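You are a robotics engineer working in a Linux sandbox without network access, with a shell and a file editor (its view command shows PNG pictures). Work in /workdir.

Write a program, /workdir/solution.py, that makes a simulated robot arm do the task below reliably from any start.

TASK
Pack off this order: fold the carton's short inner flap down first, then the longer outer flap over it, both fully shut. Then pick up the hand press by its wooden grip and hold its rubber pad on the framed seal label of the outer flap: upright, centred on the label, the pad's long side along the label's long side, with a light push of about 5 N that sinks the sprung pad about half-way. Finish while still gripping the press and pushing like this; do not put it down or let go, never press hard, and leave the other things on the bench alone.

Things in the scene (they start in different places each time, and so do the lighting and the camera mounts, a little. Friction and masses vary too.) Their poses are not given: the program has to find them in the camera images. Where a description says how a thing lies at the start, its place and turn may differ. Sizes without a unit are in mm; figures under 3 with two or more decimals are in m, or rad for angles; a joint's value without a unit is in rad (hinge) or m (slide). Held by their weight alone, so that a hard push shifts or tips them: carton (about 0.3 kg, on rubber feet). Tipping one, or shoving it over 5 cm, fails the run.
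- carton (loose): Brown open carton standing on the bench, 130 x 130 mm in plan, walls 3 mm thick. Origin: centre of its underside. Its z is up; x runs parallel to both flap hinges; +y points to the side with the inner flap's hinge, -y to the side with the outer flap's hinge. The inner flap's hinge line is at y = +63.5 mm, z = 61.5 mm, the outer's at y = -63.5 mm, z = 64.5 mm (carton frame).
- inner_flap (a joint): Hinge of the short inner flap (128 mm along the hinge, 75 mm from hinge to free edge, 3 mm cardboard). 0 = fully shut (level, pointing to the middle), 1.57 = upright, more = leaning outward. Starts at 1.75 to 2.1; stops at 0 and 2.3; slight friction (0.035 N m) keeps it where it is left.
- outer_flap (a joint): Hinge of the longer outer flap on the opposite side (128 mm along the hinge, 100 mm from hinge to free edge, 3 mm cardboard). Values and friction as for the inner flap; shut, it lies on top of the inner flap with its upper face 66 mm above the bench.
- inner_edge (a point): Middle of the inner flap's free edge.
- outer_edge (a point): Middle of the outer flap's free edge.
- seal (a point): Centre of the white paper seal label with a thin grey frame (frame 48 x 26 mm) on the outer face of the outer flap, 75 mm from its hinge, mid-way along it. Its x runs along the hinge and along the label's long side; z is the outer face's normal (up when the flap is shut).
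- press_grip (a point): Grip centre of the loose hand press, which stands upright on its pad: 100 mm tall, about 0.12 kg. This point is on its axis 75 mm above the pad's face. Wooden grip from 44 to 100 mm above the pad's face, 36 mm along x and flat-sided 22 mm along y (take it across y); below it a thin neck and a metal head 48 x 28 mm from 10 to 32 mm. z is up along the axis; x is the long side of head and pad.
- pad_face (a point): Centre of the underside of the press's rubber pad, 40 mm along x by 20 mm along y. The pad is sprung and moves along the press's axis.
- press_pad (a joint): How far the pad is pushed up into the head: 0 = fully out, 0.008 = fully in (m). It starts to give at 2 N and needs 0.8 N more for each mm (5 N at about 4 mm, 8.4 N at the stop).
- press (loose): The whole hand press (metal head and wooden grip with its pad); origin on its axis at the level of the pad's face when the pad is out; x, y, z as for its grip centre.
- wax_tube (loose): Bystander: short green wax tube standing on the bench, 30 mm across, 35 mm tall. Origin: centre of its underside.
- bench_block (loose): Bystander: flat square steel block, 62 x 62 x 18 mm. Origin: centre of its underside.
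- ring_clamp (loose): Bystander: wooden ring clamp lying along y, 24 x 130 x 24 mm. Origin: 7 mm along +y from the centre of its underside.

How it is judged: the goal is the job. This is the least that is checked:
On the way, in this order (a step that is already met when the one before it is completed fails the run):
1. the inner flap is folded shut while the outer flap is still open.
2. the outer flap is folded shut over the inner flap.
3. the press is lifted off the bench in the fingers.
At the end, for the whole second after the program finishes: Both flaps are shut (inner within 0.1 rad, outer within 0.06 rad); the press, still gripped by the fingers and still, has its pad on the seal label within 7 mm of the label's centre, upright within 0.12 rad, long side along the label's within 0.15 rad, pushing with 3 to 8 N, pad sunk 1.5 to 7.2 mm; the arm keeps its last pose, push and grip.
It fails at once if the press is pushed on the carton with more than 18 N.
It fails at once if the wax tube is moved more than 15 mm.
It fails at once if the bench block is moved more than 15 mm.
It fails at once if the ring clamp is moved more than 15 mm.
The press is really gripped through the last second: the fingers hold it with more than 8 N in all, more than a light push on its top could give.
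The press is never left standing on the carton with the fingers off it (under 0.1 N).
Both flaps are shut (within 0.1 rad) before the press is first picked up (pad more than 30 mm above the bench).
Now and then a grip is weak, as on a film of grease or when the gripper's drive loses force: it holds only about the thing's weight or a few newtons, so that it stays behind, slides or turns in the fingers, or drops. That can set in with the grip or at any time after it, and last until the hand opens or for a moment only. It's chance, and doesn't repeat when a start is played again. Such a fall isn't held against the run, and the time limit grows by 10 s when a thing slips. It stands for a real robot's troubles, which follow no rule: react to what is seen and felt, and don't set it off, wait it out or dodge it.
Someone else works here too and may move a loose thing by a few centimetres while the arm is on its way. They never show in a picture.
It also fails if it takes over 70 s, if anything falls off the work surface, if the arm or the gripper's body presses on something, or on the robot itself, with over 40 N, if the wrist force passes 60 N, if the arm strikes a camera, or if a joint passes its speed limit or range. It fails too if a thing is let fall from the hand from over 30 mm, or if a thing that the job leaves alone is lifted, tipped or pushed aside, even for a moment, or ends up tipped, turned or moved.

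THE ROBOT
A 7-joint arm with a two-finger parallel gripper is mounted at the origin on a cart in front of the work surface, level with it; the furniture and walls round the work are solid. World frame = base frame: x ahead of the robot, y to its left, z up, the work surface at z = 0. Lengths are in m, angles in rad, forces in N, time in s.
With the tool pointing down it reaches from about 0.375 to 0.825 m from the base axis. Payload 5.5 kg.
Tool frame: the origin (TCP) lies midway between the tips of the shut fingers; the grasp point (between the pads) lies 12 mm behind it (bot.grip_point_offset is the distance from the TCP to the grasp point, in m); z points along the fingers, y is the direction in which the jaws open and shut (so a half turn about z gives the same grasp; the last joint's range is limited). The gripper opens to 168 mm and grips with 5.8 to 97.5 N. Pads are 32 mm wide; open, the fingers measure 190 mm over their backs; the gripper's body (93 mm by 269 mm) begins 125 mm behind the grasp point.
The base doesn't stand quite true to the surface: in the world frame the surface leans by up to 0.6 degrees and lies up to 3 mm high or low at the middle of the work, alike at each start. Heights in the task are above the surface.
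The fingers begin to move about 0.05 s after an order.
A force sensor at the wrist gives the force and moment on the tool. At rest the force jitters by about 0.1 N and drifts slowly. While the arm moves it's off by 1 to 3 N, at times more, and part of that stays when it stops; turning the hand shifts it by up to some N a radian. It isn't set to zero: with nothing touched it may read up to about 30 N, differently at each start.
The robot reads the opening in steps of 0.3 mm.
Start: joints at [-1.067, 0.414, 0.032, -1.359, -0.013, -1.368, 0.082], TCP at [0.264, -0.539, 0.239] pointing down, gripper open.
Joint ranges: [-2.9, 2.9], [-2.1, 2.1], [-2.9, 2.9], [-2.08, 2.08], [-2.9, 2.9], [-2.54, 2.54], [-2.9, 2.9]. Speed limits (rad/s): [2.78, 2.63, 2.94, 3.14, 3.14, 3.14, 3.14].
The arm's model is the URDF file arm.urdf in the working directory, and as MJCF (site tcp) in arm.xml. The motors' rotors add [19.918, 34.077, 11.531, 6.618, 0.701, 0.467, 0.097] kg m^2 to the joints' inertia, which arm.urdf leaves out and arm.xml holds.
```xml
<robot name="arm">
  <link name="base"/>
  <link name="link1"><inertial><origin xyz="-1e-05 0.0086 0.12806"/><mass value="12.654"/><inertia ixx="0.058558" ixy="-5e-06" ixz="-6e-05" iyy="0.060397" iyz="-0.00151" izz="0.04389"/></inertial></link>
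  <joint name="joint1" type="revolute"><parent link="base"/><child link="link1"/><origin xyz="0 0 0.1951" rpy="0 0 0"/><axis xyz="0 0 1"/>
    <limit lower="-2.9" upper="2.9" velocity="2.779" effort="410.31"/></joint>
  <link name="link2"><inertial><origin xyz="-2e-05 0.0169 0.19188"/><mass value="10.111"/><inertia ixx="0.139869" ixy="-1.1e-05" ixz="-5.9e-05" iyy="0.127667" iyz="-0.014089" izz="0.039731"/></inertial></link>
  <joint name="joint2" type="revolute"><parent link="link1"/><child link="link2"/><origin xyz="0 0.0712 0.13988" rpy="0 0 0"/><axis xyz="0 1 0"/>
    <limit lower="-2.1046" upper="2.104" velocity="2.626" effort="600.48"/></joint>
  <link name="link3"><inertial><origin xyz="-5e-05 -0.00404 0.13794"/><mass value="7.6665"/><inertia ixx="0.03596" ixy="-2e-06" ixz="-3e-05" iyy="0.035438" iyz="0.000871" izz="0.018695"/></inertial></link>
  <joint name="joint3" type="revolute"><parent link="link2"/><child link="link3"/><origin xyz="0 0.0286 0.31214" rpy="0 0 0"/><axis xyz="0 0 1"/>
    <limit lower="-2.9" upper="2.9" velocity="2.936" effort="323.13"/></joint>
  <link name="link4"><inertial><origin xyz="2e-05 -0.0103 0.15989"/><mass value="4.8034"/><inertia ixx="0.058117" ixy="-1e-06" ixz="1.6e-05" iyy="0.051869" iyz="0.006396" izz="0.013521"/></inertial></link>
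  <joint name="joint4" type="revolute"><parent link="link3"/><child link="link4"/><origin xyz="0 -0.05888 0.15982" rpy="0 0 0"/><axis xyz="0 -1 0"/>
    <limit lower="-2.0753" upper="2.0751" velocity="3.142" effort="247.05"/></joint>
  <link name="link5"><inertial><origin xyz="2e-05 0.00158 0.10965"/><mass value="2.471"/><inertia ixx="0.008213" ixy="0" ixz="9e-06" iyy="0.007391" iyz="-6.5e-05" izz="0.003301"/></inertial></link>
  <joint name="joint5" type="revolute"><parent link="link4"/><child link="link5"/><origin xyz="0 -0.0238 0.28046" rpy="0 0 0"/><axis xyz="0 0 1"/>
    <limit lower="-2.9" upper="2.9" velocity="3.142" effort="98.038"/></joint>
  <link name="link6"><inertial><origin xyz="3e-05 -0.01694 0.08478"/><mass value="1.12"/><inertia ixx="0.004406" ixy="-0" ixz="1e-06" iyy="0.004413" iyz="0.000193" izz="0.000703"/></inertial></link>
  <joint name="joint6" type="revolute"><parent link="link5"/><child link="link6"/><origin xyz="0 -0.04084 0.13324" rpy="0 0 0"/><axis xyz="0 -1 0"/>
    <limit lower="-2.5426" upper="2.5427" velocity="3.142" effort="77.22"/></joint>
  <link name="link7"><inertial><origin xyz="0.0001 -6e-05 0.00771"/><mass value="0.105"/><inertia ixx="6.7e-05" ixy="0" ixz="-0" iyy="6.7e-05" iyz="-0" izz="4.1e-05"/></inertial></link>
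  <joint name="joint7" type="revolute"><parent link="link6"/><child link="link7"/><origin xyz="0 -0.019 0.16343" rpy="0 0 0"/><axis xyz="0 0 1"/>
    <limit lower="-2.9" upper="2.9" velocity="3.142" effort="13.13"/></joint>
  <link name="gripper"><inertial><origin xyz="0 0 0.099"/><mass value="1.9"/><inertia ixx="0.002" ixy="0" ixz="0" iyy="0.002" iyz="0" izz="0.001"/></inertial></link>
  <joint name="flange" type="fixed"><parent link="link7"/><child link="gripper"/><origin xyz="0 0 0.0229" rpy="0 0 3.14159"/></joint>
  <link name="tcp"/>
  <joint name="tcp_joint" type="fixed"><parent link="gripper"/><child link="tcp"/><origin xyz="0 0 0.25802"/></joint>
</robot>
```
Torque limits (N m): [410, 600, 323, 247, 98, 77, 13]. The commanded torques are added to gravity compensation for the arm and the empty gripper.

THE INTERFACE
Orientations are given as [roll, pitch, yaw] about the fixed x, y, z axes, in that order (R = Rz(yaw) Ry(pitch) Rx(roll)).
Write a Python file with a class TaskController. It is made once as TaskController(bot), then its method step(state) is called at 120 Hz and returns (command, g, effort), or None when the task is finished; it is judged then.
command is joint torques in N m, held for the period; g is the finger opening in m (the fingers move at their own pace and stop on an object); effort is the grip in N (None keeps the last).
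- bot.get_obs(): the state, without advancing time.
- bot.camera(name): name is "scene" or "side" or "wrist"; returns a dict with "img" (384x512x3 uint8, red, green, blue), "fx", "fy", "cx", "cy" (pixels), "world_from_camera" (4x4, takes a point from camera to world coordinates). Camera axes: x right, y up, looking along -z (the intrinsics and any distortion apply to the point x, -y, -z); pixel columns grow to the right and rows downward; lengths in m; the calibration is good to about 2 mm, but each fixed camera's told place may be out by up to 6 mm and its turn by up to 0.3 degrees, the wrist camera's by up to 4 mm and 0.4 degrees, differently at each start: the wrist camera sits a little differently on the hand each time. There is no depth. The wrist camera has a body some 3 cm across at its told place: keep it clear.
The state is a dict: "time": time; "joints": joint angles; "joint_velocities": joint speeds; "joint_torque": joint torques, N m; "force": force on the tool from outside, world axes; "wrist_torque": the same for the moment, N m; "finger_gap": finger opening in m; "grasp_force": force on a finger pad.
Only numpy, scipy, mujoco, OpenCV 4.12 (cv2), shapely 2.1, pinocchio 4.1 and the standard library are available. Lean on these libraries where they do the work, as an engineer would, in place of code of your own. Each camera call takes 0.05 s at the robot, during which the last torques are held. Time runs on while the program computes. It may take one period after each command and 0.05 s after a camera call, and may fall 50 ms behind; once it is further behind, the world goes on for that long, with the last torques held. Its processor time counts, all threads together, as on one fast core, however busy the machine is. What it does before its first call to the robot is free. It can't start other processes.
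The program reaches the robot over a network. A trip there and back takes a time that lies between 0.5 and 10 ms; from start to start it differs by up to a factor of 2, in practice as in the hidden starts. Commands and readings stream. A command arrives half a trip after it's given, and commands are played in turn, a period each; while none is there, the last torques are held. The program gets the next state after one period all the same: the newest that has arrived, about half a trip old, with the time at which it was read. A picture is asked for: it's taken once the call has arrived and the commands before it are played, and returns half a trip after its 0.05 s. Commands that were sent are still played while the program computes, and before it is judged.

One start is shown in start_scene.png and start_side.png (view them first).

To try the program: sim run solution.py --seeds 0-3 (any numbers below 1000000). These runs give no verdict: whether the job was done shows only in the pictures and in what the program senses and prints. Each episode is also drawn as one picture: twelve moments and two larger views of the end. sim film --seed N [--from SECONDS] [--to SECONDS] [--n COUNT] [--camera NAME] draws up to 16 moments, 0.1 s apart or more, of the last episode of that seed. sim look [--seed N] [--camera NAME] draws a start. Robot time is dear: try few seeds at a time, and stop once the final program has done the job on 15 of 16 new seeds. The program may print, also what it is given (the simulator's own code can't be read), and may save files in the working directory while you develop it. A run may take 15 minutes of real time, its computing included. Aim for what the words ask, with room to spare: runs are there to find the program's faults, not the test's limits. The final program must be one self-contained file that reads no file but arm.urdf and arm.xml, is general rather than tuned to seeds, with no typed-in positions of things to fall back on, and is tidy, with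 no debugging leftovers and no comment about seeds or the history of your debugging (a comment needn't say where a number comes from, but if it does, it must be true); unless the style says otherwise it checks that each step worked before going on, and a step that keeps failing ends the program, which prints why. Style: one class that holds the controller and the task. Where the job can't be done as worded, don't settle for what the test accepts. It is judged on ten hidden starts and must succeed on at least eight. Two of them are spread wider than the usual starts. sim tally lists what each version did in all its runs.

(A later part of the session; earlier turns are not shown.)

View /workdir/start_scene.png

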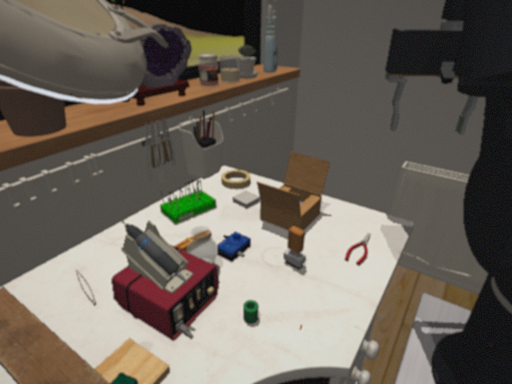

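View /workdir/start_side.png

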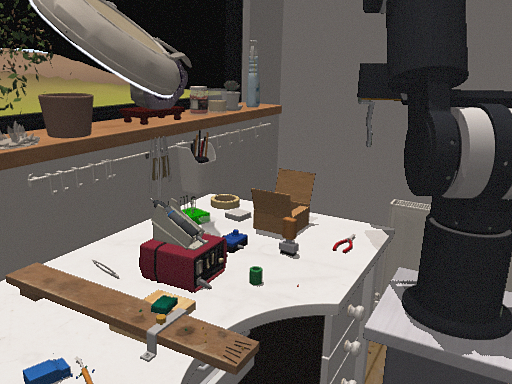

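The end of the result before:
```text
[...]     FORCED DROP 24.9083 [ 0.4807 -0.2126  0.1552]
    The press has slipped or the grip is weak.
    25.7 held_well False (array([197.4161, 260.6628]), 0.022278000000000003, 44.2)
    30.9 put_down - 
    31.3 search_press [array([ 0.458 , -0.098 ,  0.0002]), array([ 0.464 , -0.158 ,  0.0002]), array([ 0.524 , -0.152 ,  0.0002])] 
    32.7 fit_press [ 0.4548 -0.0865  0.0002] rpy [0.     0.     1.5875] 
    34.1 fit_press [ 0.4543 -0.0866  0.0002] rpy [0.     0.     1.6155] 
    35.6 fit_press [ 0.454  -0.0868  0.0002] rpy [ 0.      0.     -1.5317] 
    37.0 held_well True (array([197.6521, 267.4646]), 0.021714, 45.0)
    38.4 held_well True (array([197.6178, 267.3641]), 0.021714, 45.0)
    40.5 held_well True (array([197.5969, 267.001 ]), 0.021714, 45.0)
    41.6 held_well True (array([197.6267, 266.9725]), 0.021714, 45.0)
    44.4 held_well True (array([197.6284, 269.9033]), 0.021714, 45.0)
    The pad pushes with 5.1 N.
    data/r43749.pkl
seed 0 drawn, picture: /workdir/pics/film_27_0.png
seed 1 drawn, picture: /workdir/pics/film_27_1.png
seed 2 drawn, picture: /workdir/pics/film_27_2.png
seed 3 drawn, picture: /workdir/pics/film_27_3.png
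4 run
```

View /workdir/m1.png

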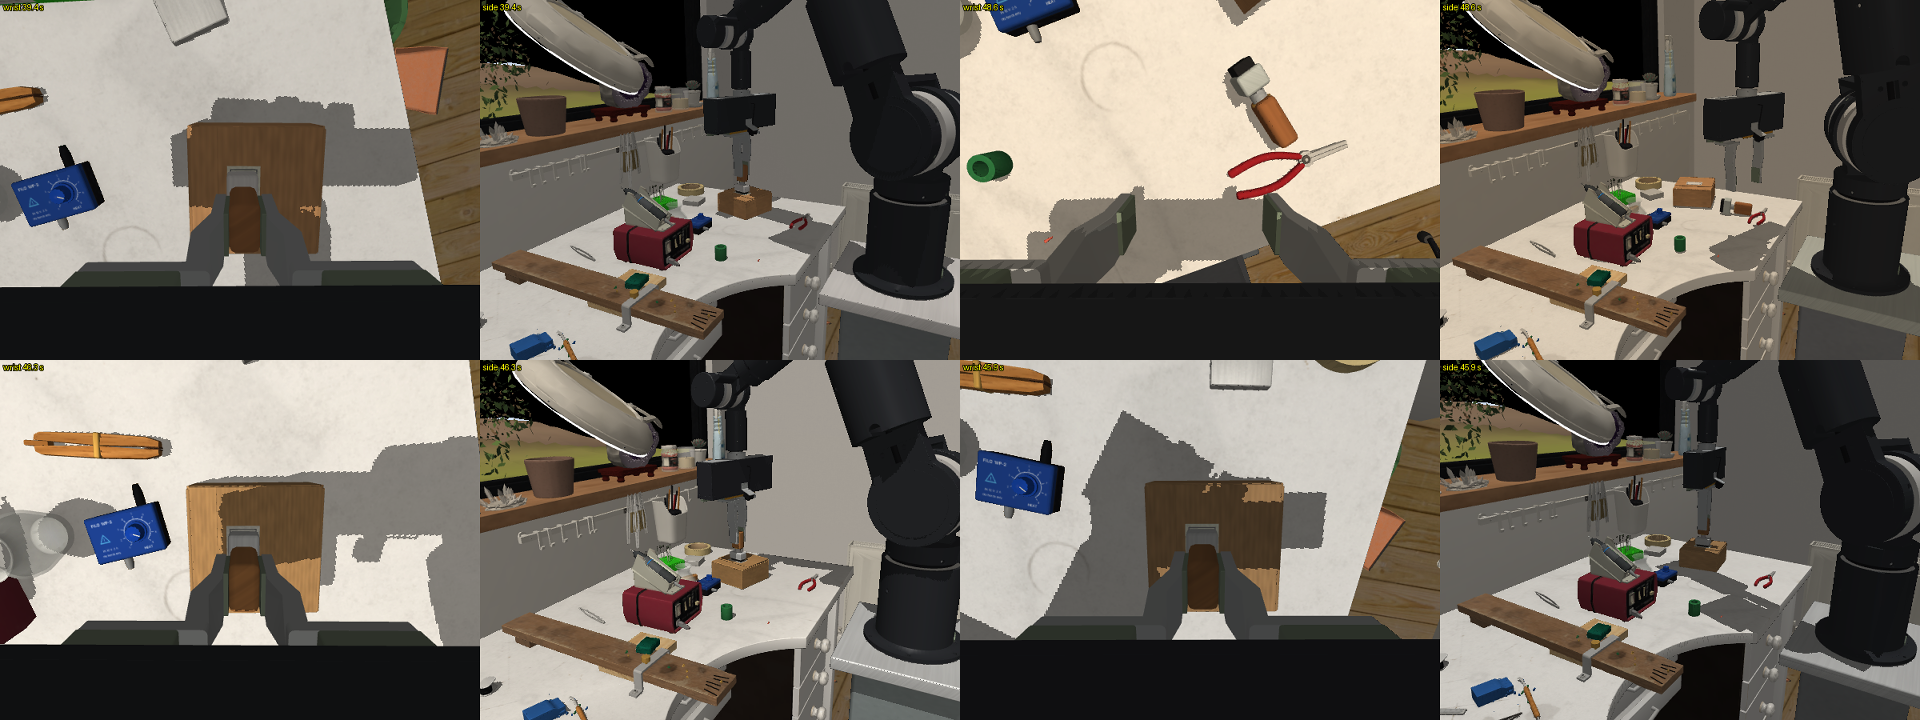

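```bash
cd /workdir; cat solution.py; sim tally | tail -30
```

```text
"""Fold a carton's two flaps shut, then hold a hand press on its seal label."""
import itertools

import cv2
import mujoco
import numpy as np
from scipy.interpolate import CubicSpline
from scipy.ndimage import maximum_filter, uniform_filter
from scipy.optimize import least_squares, minimize
from scipy.spatial.transform import Rotation, Slerp

DT = 1 / 120
UP = np.array([0.0, 0.0, 1.0])

# Arm and gripper.
BANDWIDTH = np.array([22, 22, 22, 24, 30, 30, 32.0])
DRY_FRICTION = np.array([12.5, 19.5, 9.8, 7.9, 2.8, 3.4, 0.47])
VISCOUS_FRICTION = np.array([18, 36, 30, 8.7, 2, 2, 0.28])
REACH = (0.33, 0.83)
FINGER_THICKNESS = 0.011
FULLY_OPEN = 0.168
GRIP_EFFORT = 45.0
WRIST_VIEW_ROWS = 275  # The gripper's body fills the wrist picture below this row.

# Carton. A flap is (side of the carton, hinge height, length, radius at which it is pushed).
HINGE_Y = 0.0635
FLAPS = ((1, 0.0615, 0.075, 0.052), (-1, 0.0645, 0.100, 0.072))
INNER, OUTER = 0, 1
HALF_CARD = 0.0015
LID_HEIGHT = 0.066
LABEL_Y = 0.075 - HINGE_Y
LABEL_PAPER = (0.033, 0.055)  # the frame and its white margin

# Press.
GRIP_HEIGHT = 0.075
GRIP_WIDTH = 0.022
GRIP_ROUNDING = 0.005
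PUSH = 5.1
PRESS_WEIGHT = 1.2
ROWS_PER_SLIDE = (-300, -690)  # shift per metre of the grip's lower and upper end in the wrist picture
HOVER = 0.128
CARRY_HEIGHT = 0.155
PAD_STIFFNESS = 800.0


class TaskController:
    """The task is a generator that sets the servo's reference once per period."""

    def __init__(self, bot):
        self.model = mujoco.MjModel.from_xml_path("arm.xml")
        self.model.opt.gravity[:] = 0
        self.data = mujoco.MjData(self.model)
        cv2.setNumThreads(1)
        self.bot = bot
        self.state = bot.get_obs()
        self.q_ref = np.array(self.state["joints"])
        self.v_ref = np.zeros(7)
        self.a_ref = np.zeros(7)
        self.integral = np.zeros(7)
        self.parked = False
        self.load = 0.0  # downward force that the parked arm exerts
        self.gap = FULLY_OPEN
        self.hold_height = GRIP_HEIGHT - bot.grip_point_offset  # of the TCP above the pad
        self.grip_rows = None
        self.slide = 0.0  # of the press, downward in the fingers
        self.force = np.array(self.state["force"])
        self.mount_error = np.zeros(3)  # of the wrist camera, in the tool frame
        self.bench_z = 0.0
        self.carton = None  # x, y, yaw, inner flap angle, outer flap angle
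        self.script = self.task()

    def step(self, state):
        self.state = state
        self.force += 0.4 * (state["force"] - self.force)
        try:
            next(self.script)
        except StopIteration:
            return None
        except RuntimeError as error:
            print(f"Giving up: {error}.")
            return None
        return self.servo(), self.gap, GRIP_EFFORT

    # ------------------------------------------------------------------ task

    def task(self):
        yield from self.find_carton()
        yield from self.fold(INNER)
        yield from self.fold(OUTER)
        views = yield from self.calibrate_on_label()
        for _ in range(5):
            press = yield from self.find_press(views)
            if (yield from self.pick(press)) and (yield from self.stamp()):
                return
            if self.gap == 0:
                yield from self.put_down(press)
            views = yield from self.look("wrist")
        raise RuntimeError("the press keeps slipping")

    def find_carton(self):
        views = yield from self.look("scene", "side")
        self.carton = self.search_carton(views)
        x, y = self.carton[:2]
        yield from self.travel(self.down([x, y, 0.24], self.hand_yaw(self.carton[2])))
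        views = yield from self.look("scene", "side", "wrist")
        starts = [np.r_[x, y, self.carton[2] + turn, 1.92, 1.92] for turn in (0, np.pi)]
        self.carton = max((self.fit_carton(views, start) for start in starts),
                          key=lambda c: self.overlap(views, self.carton_parts(c)))

    def track_carton(self):
        """Refit the carton and return how far it has moved."""
        views = yield from self.look("scene", "side", "wrist")
        before = self.carton
        self.carton = self.fit_carton(views, before)
        return np.linalg.norm((self.carton - before)[:3] * [1, 1, 0.08])

    def fold(self, flap):
        side, hinge_z, length, radius = FLAPS[flap]
        name = ("inner", "outer")[flap]

        def fingers_at(inward, height):
            """Tool pose with the leading corner of the shut fingers here, from the hinge."""
            local = [0, side * (HINGE_Y - inward + FINGER_THICKNESS), hinge_z + height]
            return self.down(self.apply(self.carton_frame(self.carton), local),
                             self.hand_yaw(self.carton[2]))

        def behind():
            """Start of the sweep, with room for the flap to lean further out than it looks."""
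            return length * np.cos(np.clip(self.carton[3 + flap] + 0.3, np.pi / 2, 2.3)) - 0.014

        self.gap = 0.0
        clear = 0.195 - hinge_z
        for _ in range(4):
            yield from self.travel(fingers_at(behind(), clear))
            if (yield from self.track_carton()) > 0.012:
                continue
            height = min(radius, length * np.sin(max(self.carton[3 + flap], np.pi / 2)) - 0.012)
            arc = [fingers_at(radius * np.cos(a), height * np.sin(a))
                   for a in np.linspace(np.pi / 2, np.arcsin(0.010 / height), 8)]
            swept = ((yield from self.move(fingers_at(behind(), height), speed=0.13, guard=8))
                     and (yield from self.move(*arc, speed=0.08, guard=8)))
            shut = False
            if swept and (yield from self.touch(0.016, 0.008, 3.0)):
                lid = self.tool()[2, 3] - hinge_z - HALF_CARD
                shut = abs(lid - self.bench_z) < (0.007, 0.0025)[flap]
                if shut:
                    self.bench_z = lid
            if shut:
                self.carton[3 + flap] = 0
                yield from self.rise_to(0.195 if flap == INNER else 0.10)
                return
            print(f"The {name} flap did not shut; trying again.")
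            yield from self.rise_to(0.195)
        raise RuntimeError(f"the {name} flap will not shut")

    def calibrate_on_label(self):
        """See the label with the hand turned two ways: what differs is the camera's offset."""
        self.gap = 0.13
        for _ in range(3):
            views, seen, axes = [], [], []
            for turn in (0.6, -0.8):
                above = self.label_guess() + 0.06 * UP
                yield from self.travel(self.down(above, self.hand_yaw(self.carton[2]) + turn))
                views += yield from self.look("wrist")
                seen.append(self.find_label(views[-1]))
                axes.append(self.tool()[:2, :2])
            if all(label is not None for label in seen):
                offset = np.linalg.solve(axes[0] - axes[1], (seen[1] - seen[0])[:2, 3])
                if np.linalg.norm(offset) < 0.011:
                    self.mount_error[:2] = offset
                    return views
            yield from self.track_carton()
        raise RuntimeError("the seal label is not to be seen on the shut carton")

    def find_press(self, views):
        """Hover over the press with the hand turned to suit it, and return its frame."""
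        self.gap = 0.10
        views = views + (yield from self.look("scene", "side"))
        for spot in self.search_press(views):
            yaw = self.hand_yaw(np.arctan2(spot[1], spot[0]))
            for _ in range(4):
                yield from self.travel(self.down(spot + HOVER * UP, yaw))
                view, = yield from self.look("wrist")
                press = self.fit_press(view, spot)
                if press is None:
                    break
                if (np.linalg.norm(press[:3, 3] - spot) < 0.01
                        and abs(self.hand_yaw(self.yaw_of(press), yaw) - yaw) < 0.15):
                    return press
                spot, yaw = press[:3, 3], self.hand_yaw(self.yaw_of(press))
        raise RuntimeError("the press is not to be found")

    def pick(self, press):
        """Grip the standing press and lift it; return whether it came along."""
        self.gap = 0.056
        hover = self.forward(self.q_ref)
        yaw = self.hand_yaw(self.yaw_of(press), self.yaw_of(hover))
        grasp = self.down(press[:3, 3] + self.hold_height * UP, yaw)
        seen = None
        if (yield from self.move(grasp, speed=0.06, guard=5)):
            view, = yield from self.look("wrist")
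            seen = self.fit_press(view, press[:3, 3])
        if seen is None or np.linalg.norm((seen - press)[:3, 3]) > 0.004:
            print("The press is not between the fingers.")
            yield from self.rise_to(hover[2, 3] - self.bench_z)
            return False
        yield from self.set_fingers(0)
        view, = yield from self.look("wrist")
        self.grip_rows = self.find_grip_rows(view)
        yield from self.rise_to(grasp[2, 3] - self.bench_z + 0.012, speed=0.03)
        view, = yield from self.look("wrist")
        if not self.held_well(view):
            return False
        yield from self.rise_to(CARRY_HEIGHT, speed=0.08)
        view, = yield from self.look("wrist")
        return self.held_well(view)

    def gripping(self):
        return self.state["finger_gap"] > 0.7 * GRIP_WIDTH

    def held_well(self, view, over_label=False):
        """Whether the press is gripped firmly and straight; a short slide along its axis is noted."""
        shift = self.find_grip_rows(view) - self.grip_rows
        if not over_label:  # There the grip's upper end merges with the brown lid.
            self.slide = shift[1] / ROWS_PER_SLIDE[1]
        well = (abs(self.slide) < 0.01 and abs(shift[0] - self.slide * ROWS_PER_SLIDE[0]) < 2
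                and abs(self.state["finger_gap"] - GRIP_WIDTH) < 0.002
                and self.state["grasp_force"] > GRIP_EFFORT / 2)
        if not well:
            print("The press has slipped or the grip is weak.")
        return well

    def aim(self):
        """Carry the press to just short of the label; return the label's frame, or None on a slip."""
        for _ in range(3):
            above = self.down([*self.label_guess()[:2], self.bench_z + CARRY_HEIGHT],
                              self.hand_yaw(self.carton[2]))
            yield from self.move(above @ self.frame([-0.05, 0, 0], 0), speed=0.15, carrying=True)
            view, = yield from self.look("wrist")
            label = self.find_label(view)
            if not self.gripping():
                return None
            if label is None:
                yield from self.track_carton()
            elif self.adopt_label(label) < 0.012:
                return label if self.held_well(view) else None
        raise RuntimeError("the seal label is not to be seen")

    def stamp(self):
        """Hold the pad on the label; return False if the press has to be gripped anew."""
        for _ in range(3):
            label = yield from self.aim()
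            if label is None:
                return False
            yaw = self.hand_yaw(self.yaw_of(label), self.yaw_of(self.tool()))
            above = self.down(label[:3, 3] + (self.hold_height + self.slide + 0.01) * UP, yaw)
            arrived = yield from self.move(above, speed=0.07, guard=6, carrying=True)
            view, = yield from self.look("wrist")
            if not (arrived and self.held_well(view, over_label=True)):
                return False
            if self.carton_stayed(view):
                view = yield from self.push()
                if view is None:
                    return False
                if self.carton_stayed(view):
                    return True
            print("The carton has moved; aiming again.")
            yield from self.rise_to(CARRY_HEIGHT, speed=0.06)
        raise RuntimeError("the carton keeps moving")

    def push(self):
        """Sink the pad until the push stays at PUSH; return the last wrist view, or None on a slip."""
        free = yield from self.weigh()
        push, depth = 0.0, 0.021
        for _ in range(5):
            if push < PUSH - 1.5:
                if not (yield from self.touch(depth, 0.008, PUSH - push)):
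                    break
                depth = 0.007
            else:
                trim = self.frame((push - PUSH) / PAD_STIFFNESS * UP, 0)
                yield from self.move(trim @ self.forward(self.q_ref), speed=0.008, guard=5)
            yield from self.wait(0.2)
            before = (yield from self.weigh()) - free
            self.load = before - PRESS_WEIGHT
            yield from self.wait(0.2)
            view, = yield from self.look("wrist")
            push = (yield from self.weigh()) - free
            if not self.held_well(view, over_label=True):
                return None
            if abs(push - PUSH) < 0.6 and abs(push - before) < 0.4:
                print(f"The pad pushes with {push:.1f} N.")
                return view
        print("The push does not hold.")
        return None

    def put_down(self, place):
        """Stand the press on the bench, if it is still in the fingers, and let go of it."""
        if self.gripping():
            above = self.down(place[:3, 3] + (self.hold_height + 0.04) * UP, self.hand_yaw(self.yaw_of(place)))
            if np.linalg.norm((self.tool() - above)[:2, 3]) > 0.01:
                yield from self.rise_to(CARRY_HEIGHT + 0.01, speed=0.06)
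                level = above.copy()
                level[2, 3] = self.bench_z + CARRY_HEIGHT
                yield from self.move(level, speed=0.15, carrying=True)
                yield from self.move(above, speed=0.08, guard=5, carrying=True)
        if self.gripping():
            yield from self.touch(self.tool()[2, 3] - place[2, 3] - self.hold_height + 0.01, 0.022, 2.2)
        yield from self.set_fingers(0.056)
        yield from self.rise_to(CARRY_HEIGHT)

    # ---------------------------------------------------------------- vision

    def look(self, *names):
        """Come to rest and take pictures."""
        yield from self.wait(0.1)
        self.parked = True
        yield
        views = []
        for name in names:
            views.append(self.make_view(name, self.bot.camera(name)))
            yield
        return views

    def make_view(self, name, shot):
        """Projection and colour masks of a picture."""
        tool = self.tool()
        camera = np.array(shot["world_from_camera"]) @ np.diag([1, -1, -1, 1])
        if name == "wrist":
            camera[:3, 3] += tool[:3, :3] @ self.mount_error
        lens = np.array([[shot["fx"], 0, shot["cx"]], [0, shot["fy"], shot["cy"]], [0, 0, 1]])
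        view = {"P": lens @ np.linalg.inv(camera)[:3], "eye": camera[:3, 3], "f": shot["fx"]}

        # Take out the haze, and the light's tint as shown by the brighter grey things.
        image = cv2.GaussianBlur(shot["img"].astype(np.float32), (0, 0), 0.7)
< truncated lines 336-412 >
...   if not fits:
            raise RuntimeError("the carton is not to be seen")
        return max(fits, key=lambda c: self.overlap(views, self.carton_parts(c)))

    def fit_carton(self, views, start, rough=False):
        steps = np.diag([0.015, 0.015, 0.2, 0.2, 0.2])[:3 if rough or not start[3:].any() else 5]
        for view in views:
            view.setdefault("pixel", np.linalg.norm(view["eye"] - [*start[:2], LID_HEIGHT]) / view["f"])

        def shifted(x):
            carton = start + x @ steps
            carton[3:] = np.clip(carton[3:], 0, 2.3)
            return carton

        x = np.zeros(len(steps))
        for size in (1,) if rough else (1, -0.5):
            options = dict(initial_simplex=np.vstack([x, x + size * np.eye(len(x))]),
                           xatol=0.15 if rough else 0.04, maxfev=250)
            x = minimize(lambda x: -self.overlap(views, self.carton_parts(shifted(x))), x,
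                         method="Nelder-Mead", options=options).x
        return shifted(x)

    def find_label(self, view):
        """Frame of the label, which is a pale rectangular hole in the brown lid, or None."""
        contours, tree = cv2.findContours(view["brown"].astype(np.uint8), cv2.RETR_CCOMP,
                                          cv2.CHAIN_APPROX_NONE)
        guess = self.label_guess()
        for index, contour in enumerate(contours):
            if tree[0, index, 3] < 0 or len(contour) < 60:
                continue
            outline = self.on_level(view, contour[:, 0], guess[2])[:, :2].astype(np.float32)
            centre, size, angle = cv2.minAreaRect(outline * 1000)
            centre, size = np.array(centre) / 1000, np.array(size) / 1000
            if (np.abs(np.sort(size) - LABEL_PAPER).max() < 0.004
                    and cv2.contourArea(outline) > 0.85 * size.prod()
                    and np.linalg.norm(centre - guess[:2]) < 0.09):
                return self.frame([*centre, guess[2]], np.radians(angle + 90 * size.argmax()))
        return None

    def adopt_label(self, label):
        """Place the carton by its label; return how far that moves it."""
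        moved = np.linalg.norm(label[:3, 3] - self.label_guess())
        self.carton[2] = self.hand_yaw(self.yaw_of(label), self.carton[2])
        self.carton[:2] += (label[:3, 3] - self.label_guess())[:2]
        return moved

    def carton_stayed(self, view):
        change = self.fit_carton([view], self.carton) - self.carton
        return np.linalg.norm(change[:3] * [1, 1, 0.06]) < 0.005

    def find_grip_rows(self, view):
        """Rows of the wrist picture at which the held grip begins and ends."""
        u, v = self.project(view, self.apply(self.tool(), [0, 0, -0.025])).astype(int)
        strip = view["brownness"][:, u - 6:u + 7]
        level = max(0.2, 0.45 * np.median(strip[v - 8:v + 8]))
        cover = np.clip(strip / level - 0.5, 0, 1).mean(1)
        cover[[3, -4]] = 0
        gaps = np.flatnonzero(cover < 0.5)
        first, last = gaps[gaps <= v].max(), gaps[gaps >= v].min()
        return np.array([first + 3 - cover[first - 2:first + 3].sum(), last - 2 + cover[last - 2:last + 3].sum()])

    def search_press(self, views):
        """Likely places of the standing press: brown at the grip's height, not at the head's."""
        grid, reachable = self.bench_grid(0.006)
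        grip = [np.mean([self.evidence_at(view, grid + z * UP) for z in (0.052, 0.072, 0.092)], axis=0)
                for view in views]
        head = [self.evidence_at(view, grid + 0.018 * UP) for view in views]
        score = uniform_filter(np.sum(grip, axis=0) - 0.5 * np.sum(head, axis=0), 3)
        distance = np.linalg.norm(grid[..., :2] - self.carton[:2], axis=2)
        return self.peaks(grid, score * (reachable & (distance > 0.085) & (distance < 0.5)), 1, 0.06, 3)

    def fit_press(self, view, near):
        """Frame of the standing press from the outline of its grip, or None."""
        angles = np.arange(24) * np.pi / 12
        directions = np.array([np.cos(angles), np.sin(angles)])
        r = GRIP_ROUNDING
        core = self.box(0.036 - 2 * r, GRIP_WIDTH - 2 * r, 0.044 + r, 0.1 - r)
        contours, fits = [], []
        for level in (0.14, 0.22, 0.32):  # Sheen pales the wood, and shadows can be brownish.
            mask = cv2.morphologyEx(np.uint8(view["brownness"] > level), cv2.MORPH_OPEN, np.ones((3, 3)))
            contours += cv2.findContours(mask, cv2.RETR_EXTERNAL, cv2.CHAIN_APPROX_NONE)[0]
        for contour in contours:
            centre = self.on_level(view, contour[:, 0], self.bench_z + GRIP_HEIGHT).mean(0)
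            if not 400 < cv2.contourArea(contour) < 6000 or np.linalg.norm((centre - near)[:2]) > 0.12:
                continue
            extent = (contour[:, 0] @ directions).max(0) + 0.8

            def misfit(x):
                points = self.apply(self.frame([x[0], x[1], self.bench_z], x[2]), core)
                rounding = r * view["f"] / np.linalg.norm(points - view["eye"], axis=1)
                return (self.project(view, points) @ directions + rounding[:, None]).max(0) - extent

            fits += [least_squares(misfit, [*centre[:2], yaw], x_scale=[0.001, 0.001, 0.05],
                                   loss="soft_l1", max_nfev=15) for yaw in (-1, 0, 1)]
        best = min(fits, key=lambda fit: fit.cost, default=None)
        self.dbg = best
        if best is None or np.abs(best.fun).mean() > 2:
            return None
        return self.frame([*best.x[:2], self.bench_z], best.x[2])

    # -------------------------------------------------------------- geometry

    @staticmethod
    def frame(origin, yaw):
        c, s = np.cos(yaw), np.sin(yaw)
        return np.array([[c, -s, 0, origin[0]], [s, c, 0, origin[1]], [0, 0, 1, origin[2]], [0, 0, 0, 1]])

    def down(self, origin, yaw):
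        """Tool pose that points straight down."""
        return self.frame(origin, yaw) @ np.diag([1, -1, -1, 1])

    @staticmethod
    def yaw_of(frame):
        return np.arctan2(frame[1, 0], frame[0, 0])

    @staticmethod
    def hand_yaw(yaw, near=-0.3):
        """Of two yaws half a turn apart, the one closer to `near`."""
        return near + (yaw - near + np.pi / 2) % np.pi - np.pi / 2

    @staticmethod
    def apply(frame, points):
        return np.asarray(points) @ frame[:3, :3].T + frame[:3, 3]

    @staticmethod
    def box(length, width, bottom, top):
        return np.array(list(itertools.product((-length / 2, length / 2), (-width / 2, width / 2), (bottom, top))))

    def carton_frame(self, carton):
        return self.frame([carton[0], carton[1], self.bench_z], carton[2])

    def label_guess(self):
        return self.apply(self.carton_frame(self.carton), [0, LABEL_Y, LID_HEIGHT])

    def project(self, view, points):
        scaled = self.apply(view["P"], points)
        return scaled[..., :2] / np.maximum(scaled[..., 2:], 0.01)

    @staticmethod
    def on_level(view, pixels, z):
        """Where the rays through pixels meet the level z."""
        rays = np.c_[pixels, np.ones(len(pixels))] @ np.linalg.inv(view["P"][:, :3]).T
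        return view["eye"] + rays * (z - view["eye"][2]) / rays[:, 2:]

    @staticmethod
    def fill(canvas, pixels, value):
        cv2.fillConvexPoly(canvas, cv2.convexHull((pixels * 16).astype(np.int32)), value, shift=4)

    # ---------------------------------------------------------------- motion

    def servo(self):
        """Computed-torque PID with friction feed-forward."""
        self.data.qpos[:] = self.state["joints"]
        self.data.qvel[:] = self.v_ref
        mujoco.mj_forward(self.model, self.data)
        if self.parked:  # Joint friction holds the arm, however long the torques stay unchanged.
            self.integral[:] = 0
            jacobian = np.zeros((3, 7))
            mujoco.mj_jacSite(self.model, self.data, jacobian, None, 0)
            return -self.load * jacobian[2]
        error = self.q_ref - self.state["joints"]
        self.integral = np.clip(self.integral + 5 * error * DT, -0.01, 0.01)
        acceleration = (self.a_ref + BANDWIDTH ** 2 * (error + self.integral)
                        + 1.5 * BANDWIDTH * (self.v_ref - self.state["joint_velocities"]))
        torque = np.zeros(7)
        mujoco.mj_mulM(self.model, self.data, torque, acceleration)
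        friction = DRY_FRICTION * np.tanh(self.v_ref / 0.003) + VISCOUS_FRICTION * self.v_ref
        return torque + self.data.qfrc_bias + friction

    def forward(self, q):
        self.data.qpos[:] = q
        mujoco.mj_kinematics(self.model, self.data)
        pose = np.eye(4)
        pose[:3, :3] = self.data.site_xmat[0].reshape(3, 3)
        pose[:3, 3] = self.data.site_xpos[0]
        return pose

    def tool(self):
        return self.forward(self.state["joints"])

    def inverse(self, pose, q):
        """Joints for a tool pose, or None; the elbow stays up and swings only to avoid limits."""
        limit = self.model.jnt_range[:, 1]
        jacobian = np.zeros((6, 7))
        elbow = np.eye(7)[2]
        for _ in range(30):
            now = self.forward(q)
            mujoco.mj_comPos(self.model, self.data)
            mujoco.mj_jacSite(self.model, self.data, jacobian[:3], jacobian[3:], 0)
            error = np.r_[(pose - now)[:3, 3], Rotation.from_matrix(pose[:3, :3] @ now[:3, :3].T).as_rotvec()]
            barrier = np.exp(np.minimum((np.abs(q) - limit + 0.12) / 0.04, 6))
            system = np.block([[np.diag(0.3 + elbow + barrier / 0.04), jacobian.T],
                               [jacobian, -1e-9 * np.eye(6)]])
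            change = np.linalg.solve(system, np.r_[-np.sign(q) * barrier - elbow * q, error])[:7]
            size = np.abs(change).max()
            q = q + change / max(1, size / 0.2)
            if size < 2e-4:
                break
        return q if np.abs(error).max() < 1e-3 and np.all(np.abs(q) < limit - 0.02) else None

    def plan(self, poses):
        """Joint spline over 0..1 along straight lines through poses, and the path's length."""
        start = self.forward(self.q_ref)
        joints, distance = [self.q_ref], [0.0]
        for end in poses:
            turns = Rotation.from_matrix([start[:3, :3], end[:3, :3]])
            length = np.hypot(np.linalg.norm((end - start)[:3, 3]),
                              0.1 * (turns[0].inv() * turns[1]).magnitude()) + 1e-6
            count = int(np.ceil(length / 0.02))
            shares = np.arange(1, count + 1) / count
            for share, rotation in zip(shares, Slerp([0, 1], turns)(shares).as_matrix()):
                pose = start + share * (end - start)
                pose[:3, :3] = rotation
                joints.append(self.inverse(pose, joints[-1]))
                if joints[-1] is None:
                    raise RuntimeError(f"{pose[:3, 3].round(3)} is out of reach")
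                distance.append(distance[-1] + length / count)
                if len(joints) % 3 == 0:
                    yield
            start = end
        return CubicSpline(np.array(distance) / distance[-1], joints), distance[-1]

    def follow(self, path, timing, duration, stop):
        """Play a path; return False if `stop` ends it early."""
        yield
        self.parked, self.load = False, 0.0
        begin = self.state["time"]
        while (elapsed := self.state["time"] - begin) < duration and not stop():
            s, speed, acceleration = timing(elapsed)
            self.q_ref = path(s)
            self.v_ref = path(s, 1) * speed
            self.a_ref = path(s, 2) * speed ** 2 + path(s, 1) * acceleration
            yield
        self.v_ref, self.a_ref = np.zeros(7), np.zeros(7)
        if elapsed >= duration:
            self.q_ref = path(1)
        return elapsed >= duration

    def move(self, *poses, speed=0.25, guard=15, carrying=False):
        """Minimum-jerk move; stops and returns False if the force changes by `guard`."""
        path, length = yield from self.plan(poses)
        duration = max(0.2 + length / speed, np.abs(path(np.linspace(0, 1, 30), 1)).max() / 1.1)
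        free = self.force.copy()

        def timing(t):
            u = t / duration
            return (u ** 3 * (10 - 15 * u + 6 * u * u), 30 * (u - u * u) ** 2 / duration,
                    60 * (u - u * u) * (1 - 2 * u) / duration ** 2)

        def stop():
            return np.linalg.norm(self.force - free) > guard or (carrying and not self.gripping())

        return (yield from self.follow(path, timing, duration, stop))

    def travel(self, pose):
        """Move through what should be free air."""
        if not (yield from self.move(pose)):
            raise RuntimeError("the hand has run into something")

    def set_fingers(self, gap):
        """Open or shut the fingers and wait until they have stopped."""
        self.gap = gap
        before = np.inf
        while abs(self.state["finger_gap"] - before) > 0.0005:
            before = self.state["finger_gap"]
            yield from self.wait(0.15)

    def rise_to(self, height, speed=0.25):
        pose = self.forward(self.q_ref)
        pose[2, 3] = self.bench_z + height
        yield from self.move(pose, speed=speed, guard=np.inf)

    def touch(self, depth, speed, push):
        """Creep down by up to `depth`; return whether something pushed back with `push`."""
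        yield from self.wait(0.1)
        self.tare = yield from self.weigh()
        path, length = yield from self.plan([self.frame(-depth * UP, 0) @ self.forward(self.q_ref)])
        rate = speed / length
        return not (yield from self.follow(path, lambda t: (rate * t, rate, 0), 1 / rate,
                                           lambda: self.force[2] - self.tare > push))

    def weigh(self):
        """Mean upward force over a tenth of a second."""
        readings = []
        for _ in range(12):
            yield
            readings.append(self.state["force"][2])
        return np.mean(readings)

    def wait(self, duration):
        end = self.state["time"] + duration
        while self.state["time"] < end:
            yield
version 1, probe0.py: 1 runs, on seeds 0; peak wrist force 0 N, highest fall 0 mm, largest shift of a thing to be left alone 0 mm
version 2, core.py: 2 runs, on seeds 0-1; peak wrist force 3 N, highest fall 0 mm, largest shift of a thing to be left alone 0 mm
version 3, dev.py: 2 runs, on seeds 0-1; peak wrist force 7 N, highest fall 0 mm, largest shift of a thing to be left alone 0 mm
version 4, dev.py: 6 runs, on seeds 2-7; peak wrist force 8 N, highest fall 0 mm, largest shift of a thing to be left alone 0 mm
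version 5, dev.py: 8 runs, on seeds 8-15; peak wrist force 8 N, highest fall 0 mm, largest shift of a thing to be left alone 0 mm
version 6, dev.py: 4 runs, on seeds 0-3; peak wrist force 0 N, highest fall 0 mm, largest shift of a thing to be left alone 0 mm
version 7, dev.py: 4 runs, on seeds 0-3; peak wrist force 8 N, highest fall 77 mm, largest shift of a thing to be left alone 0 mm
The program as it stands hasn't run.
```

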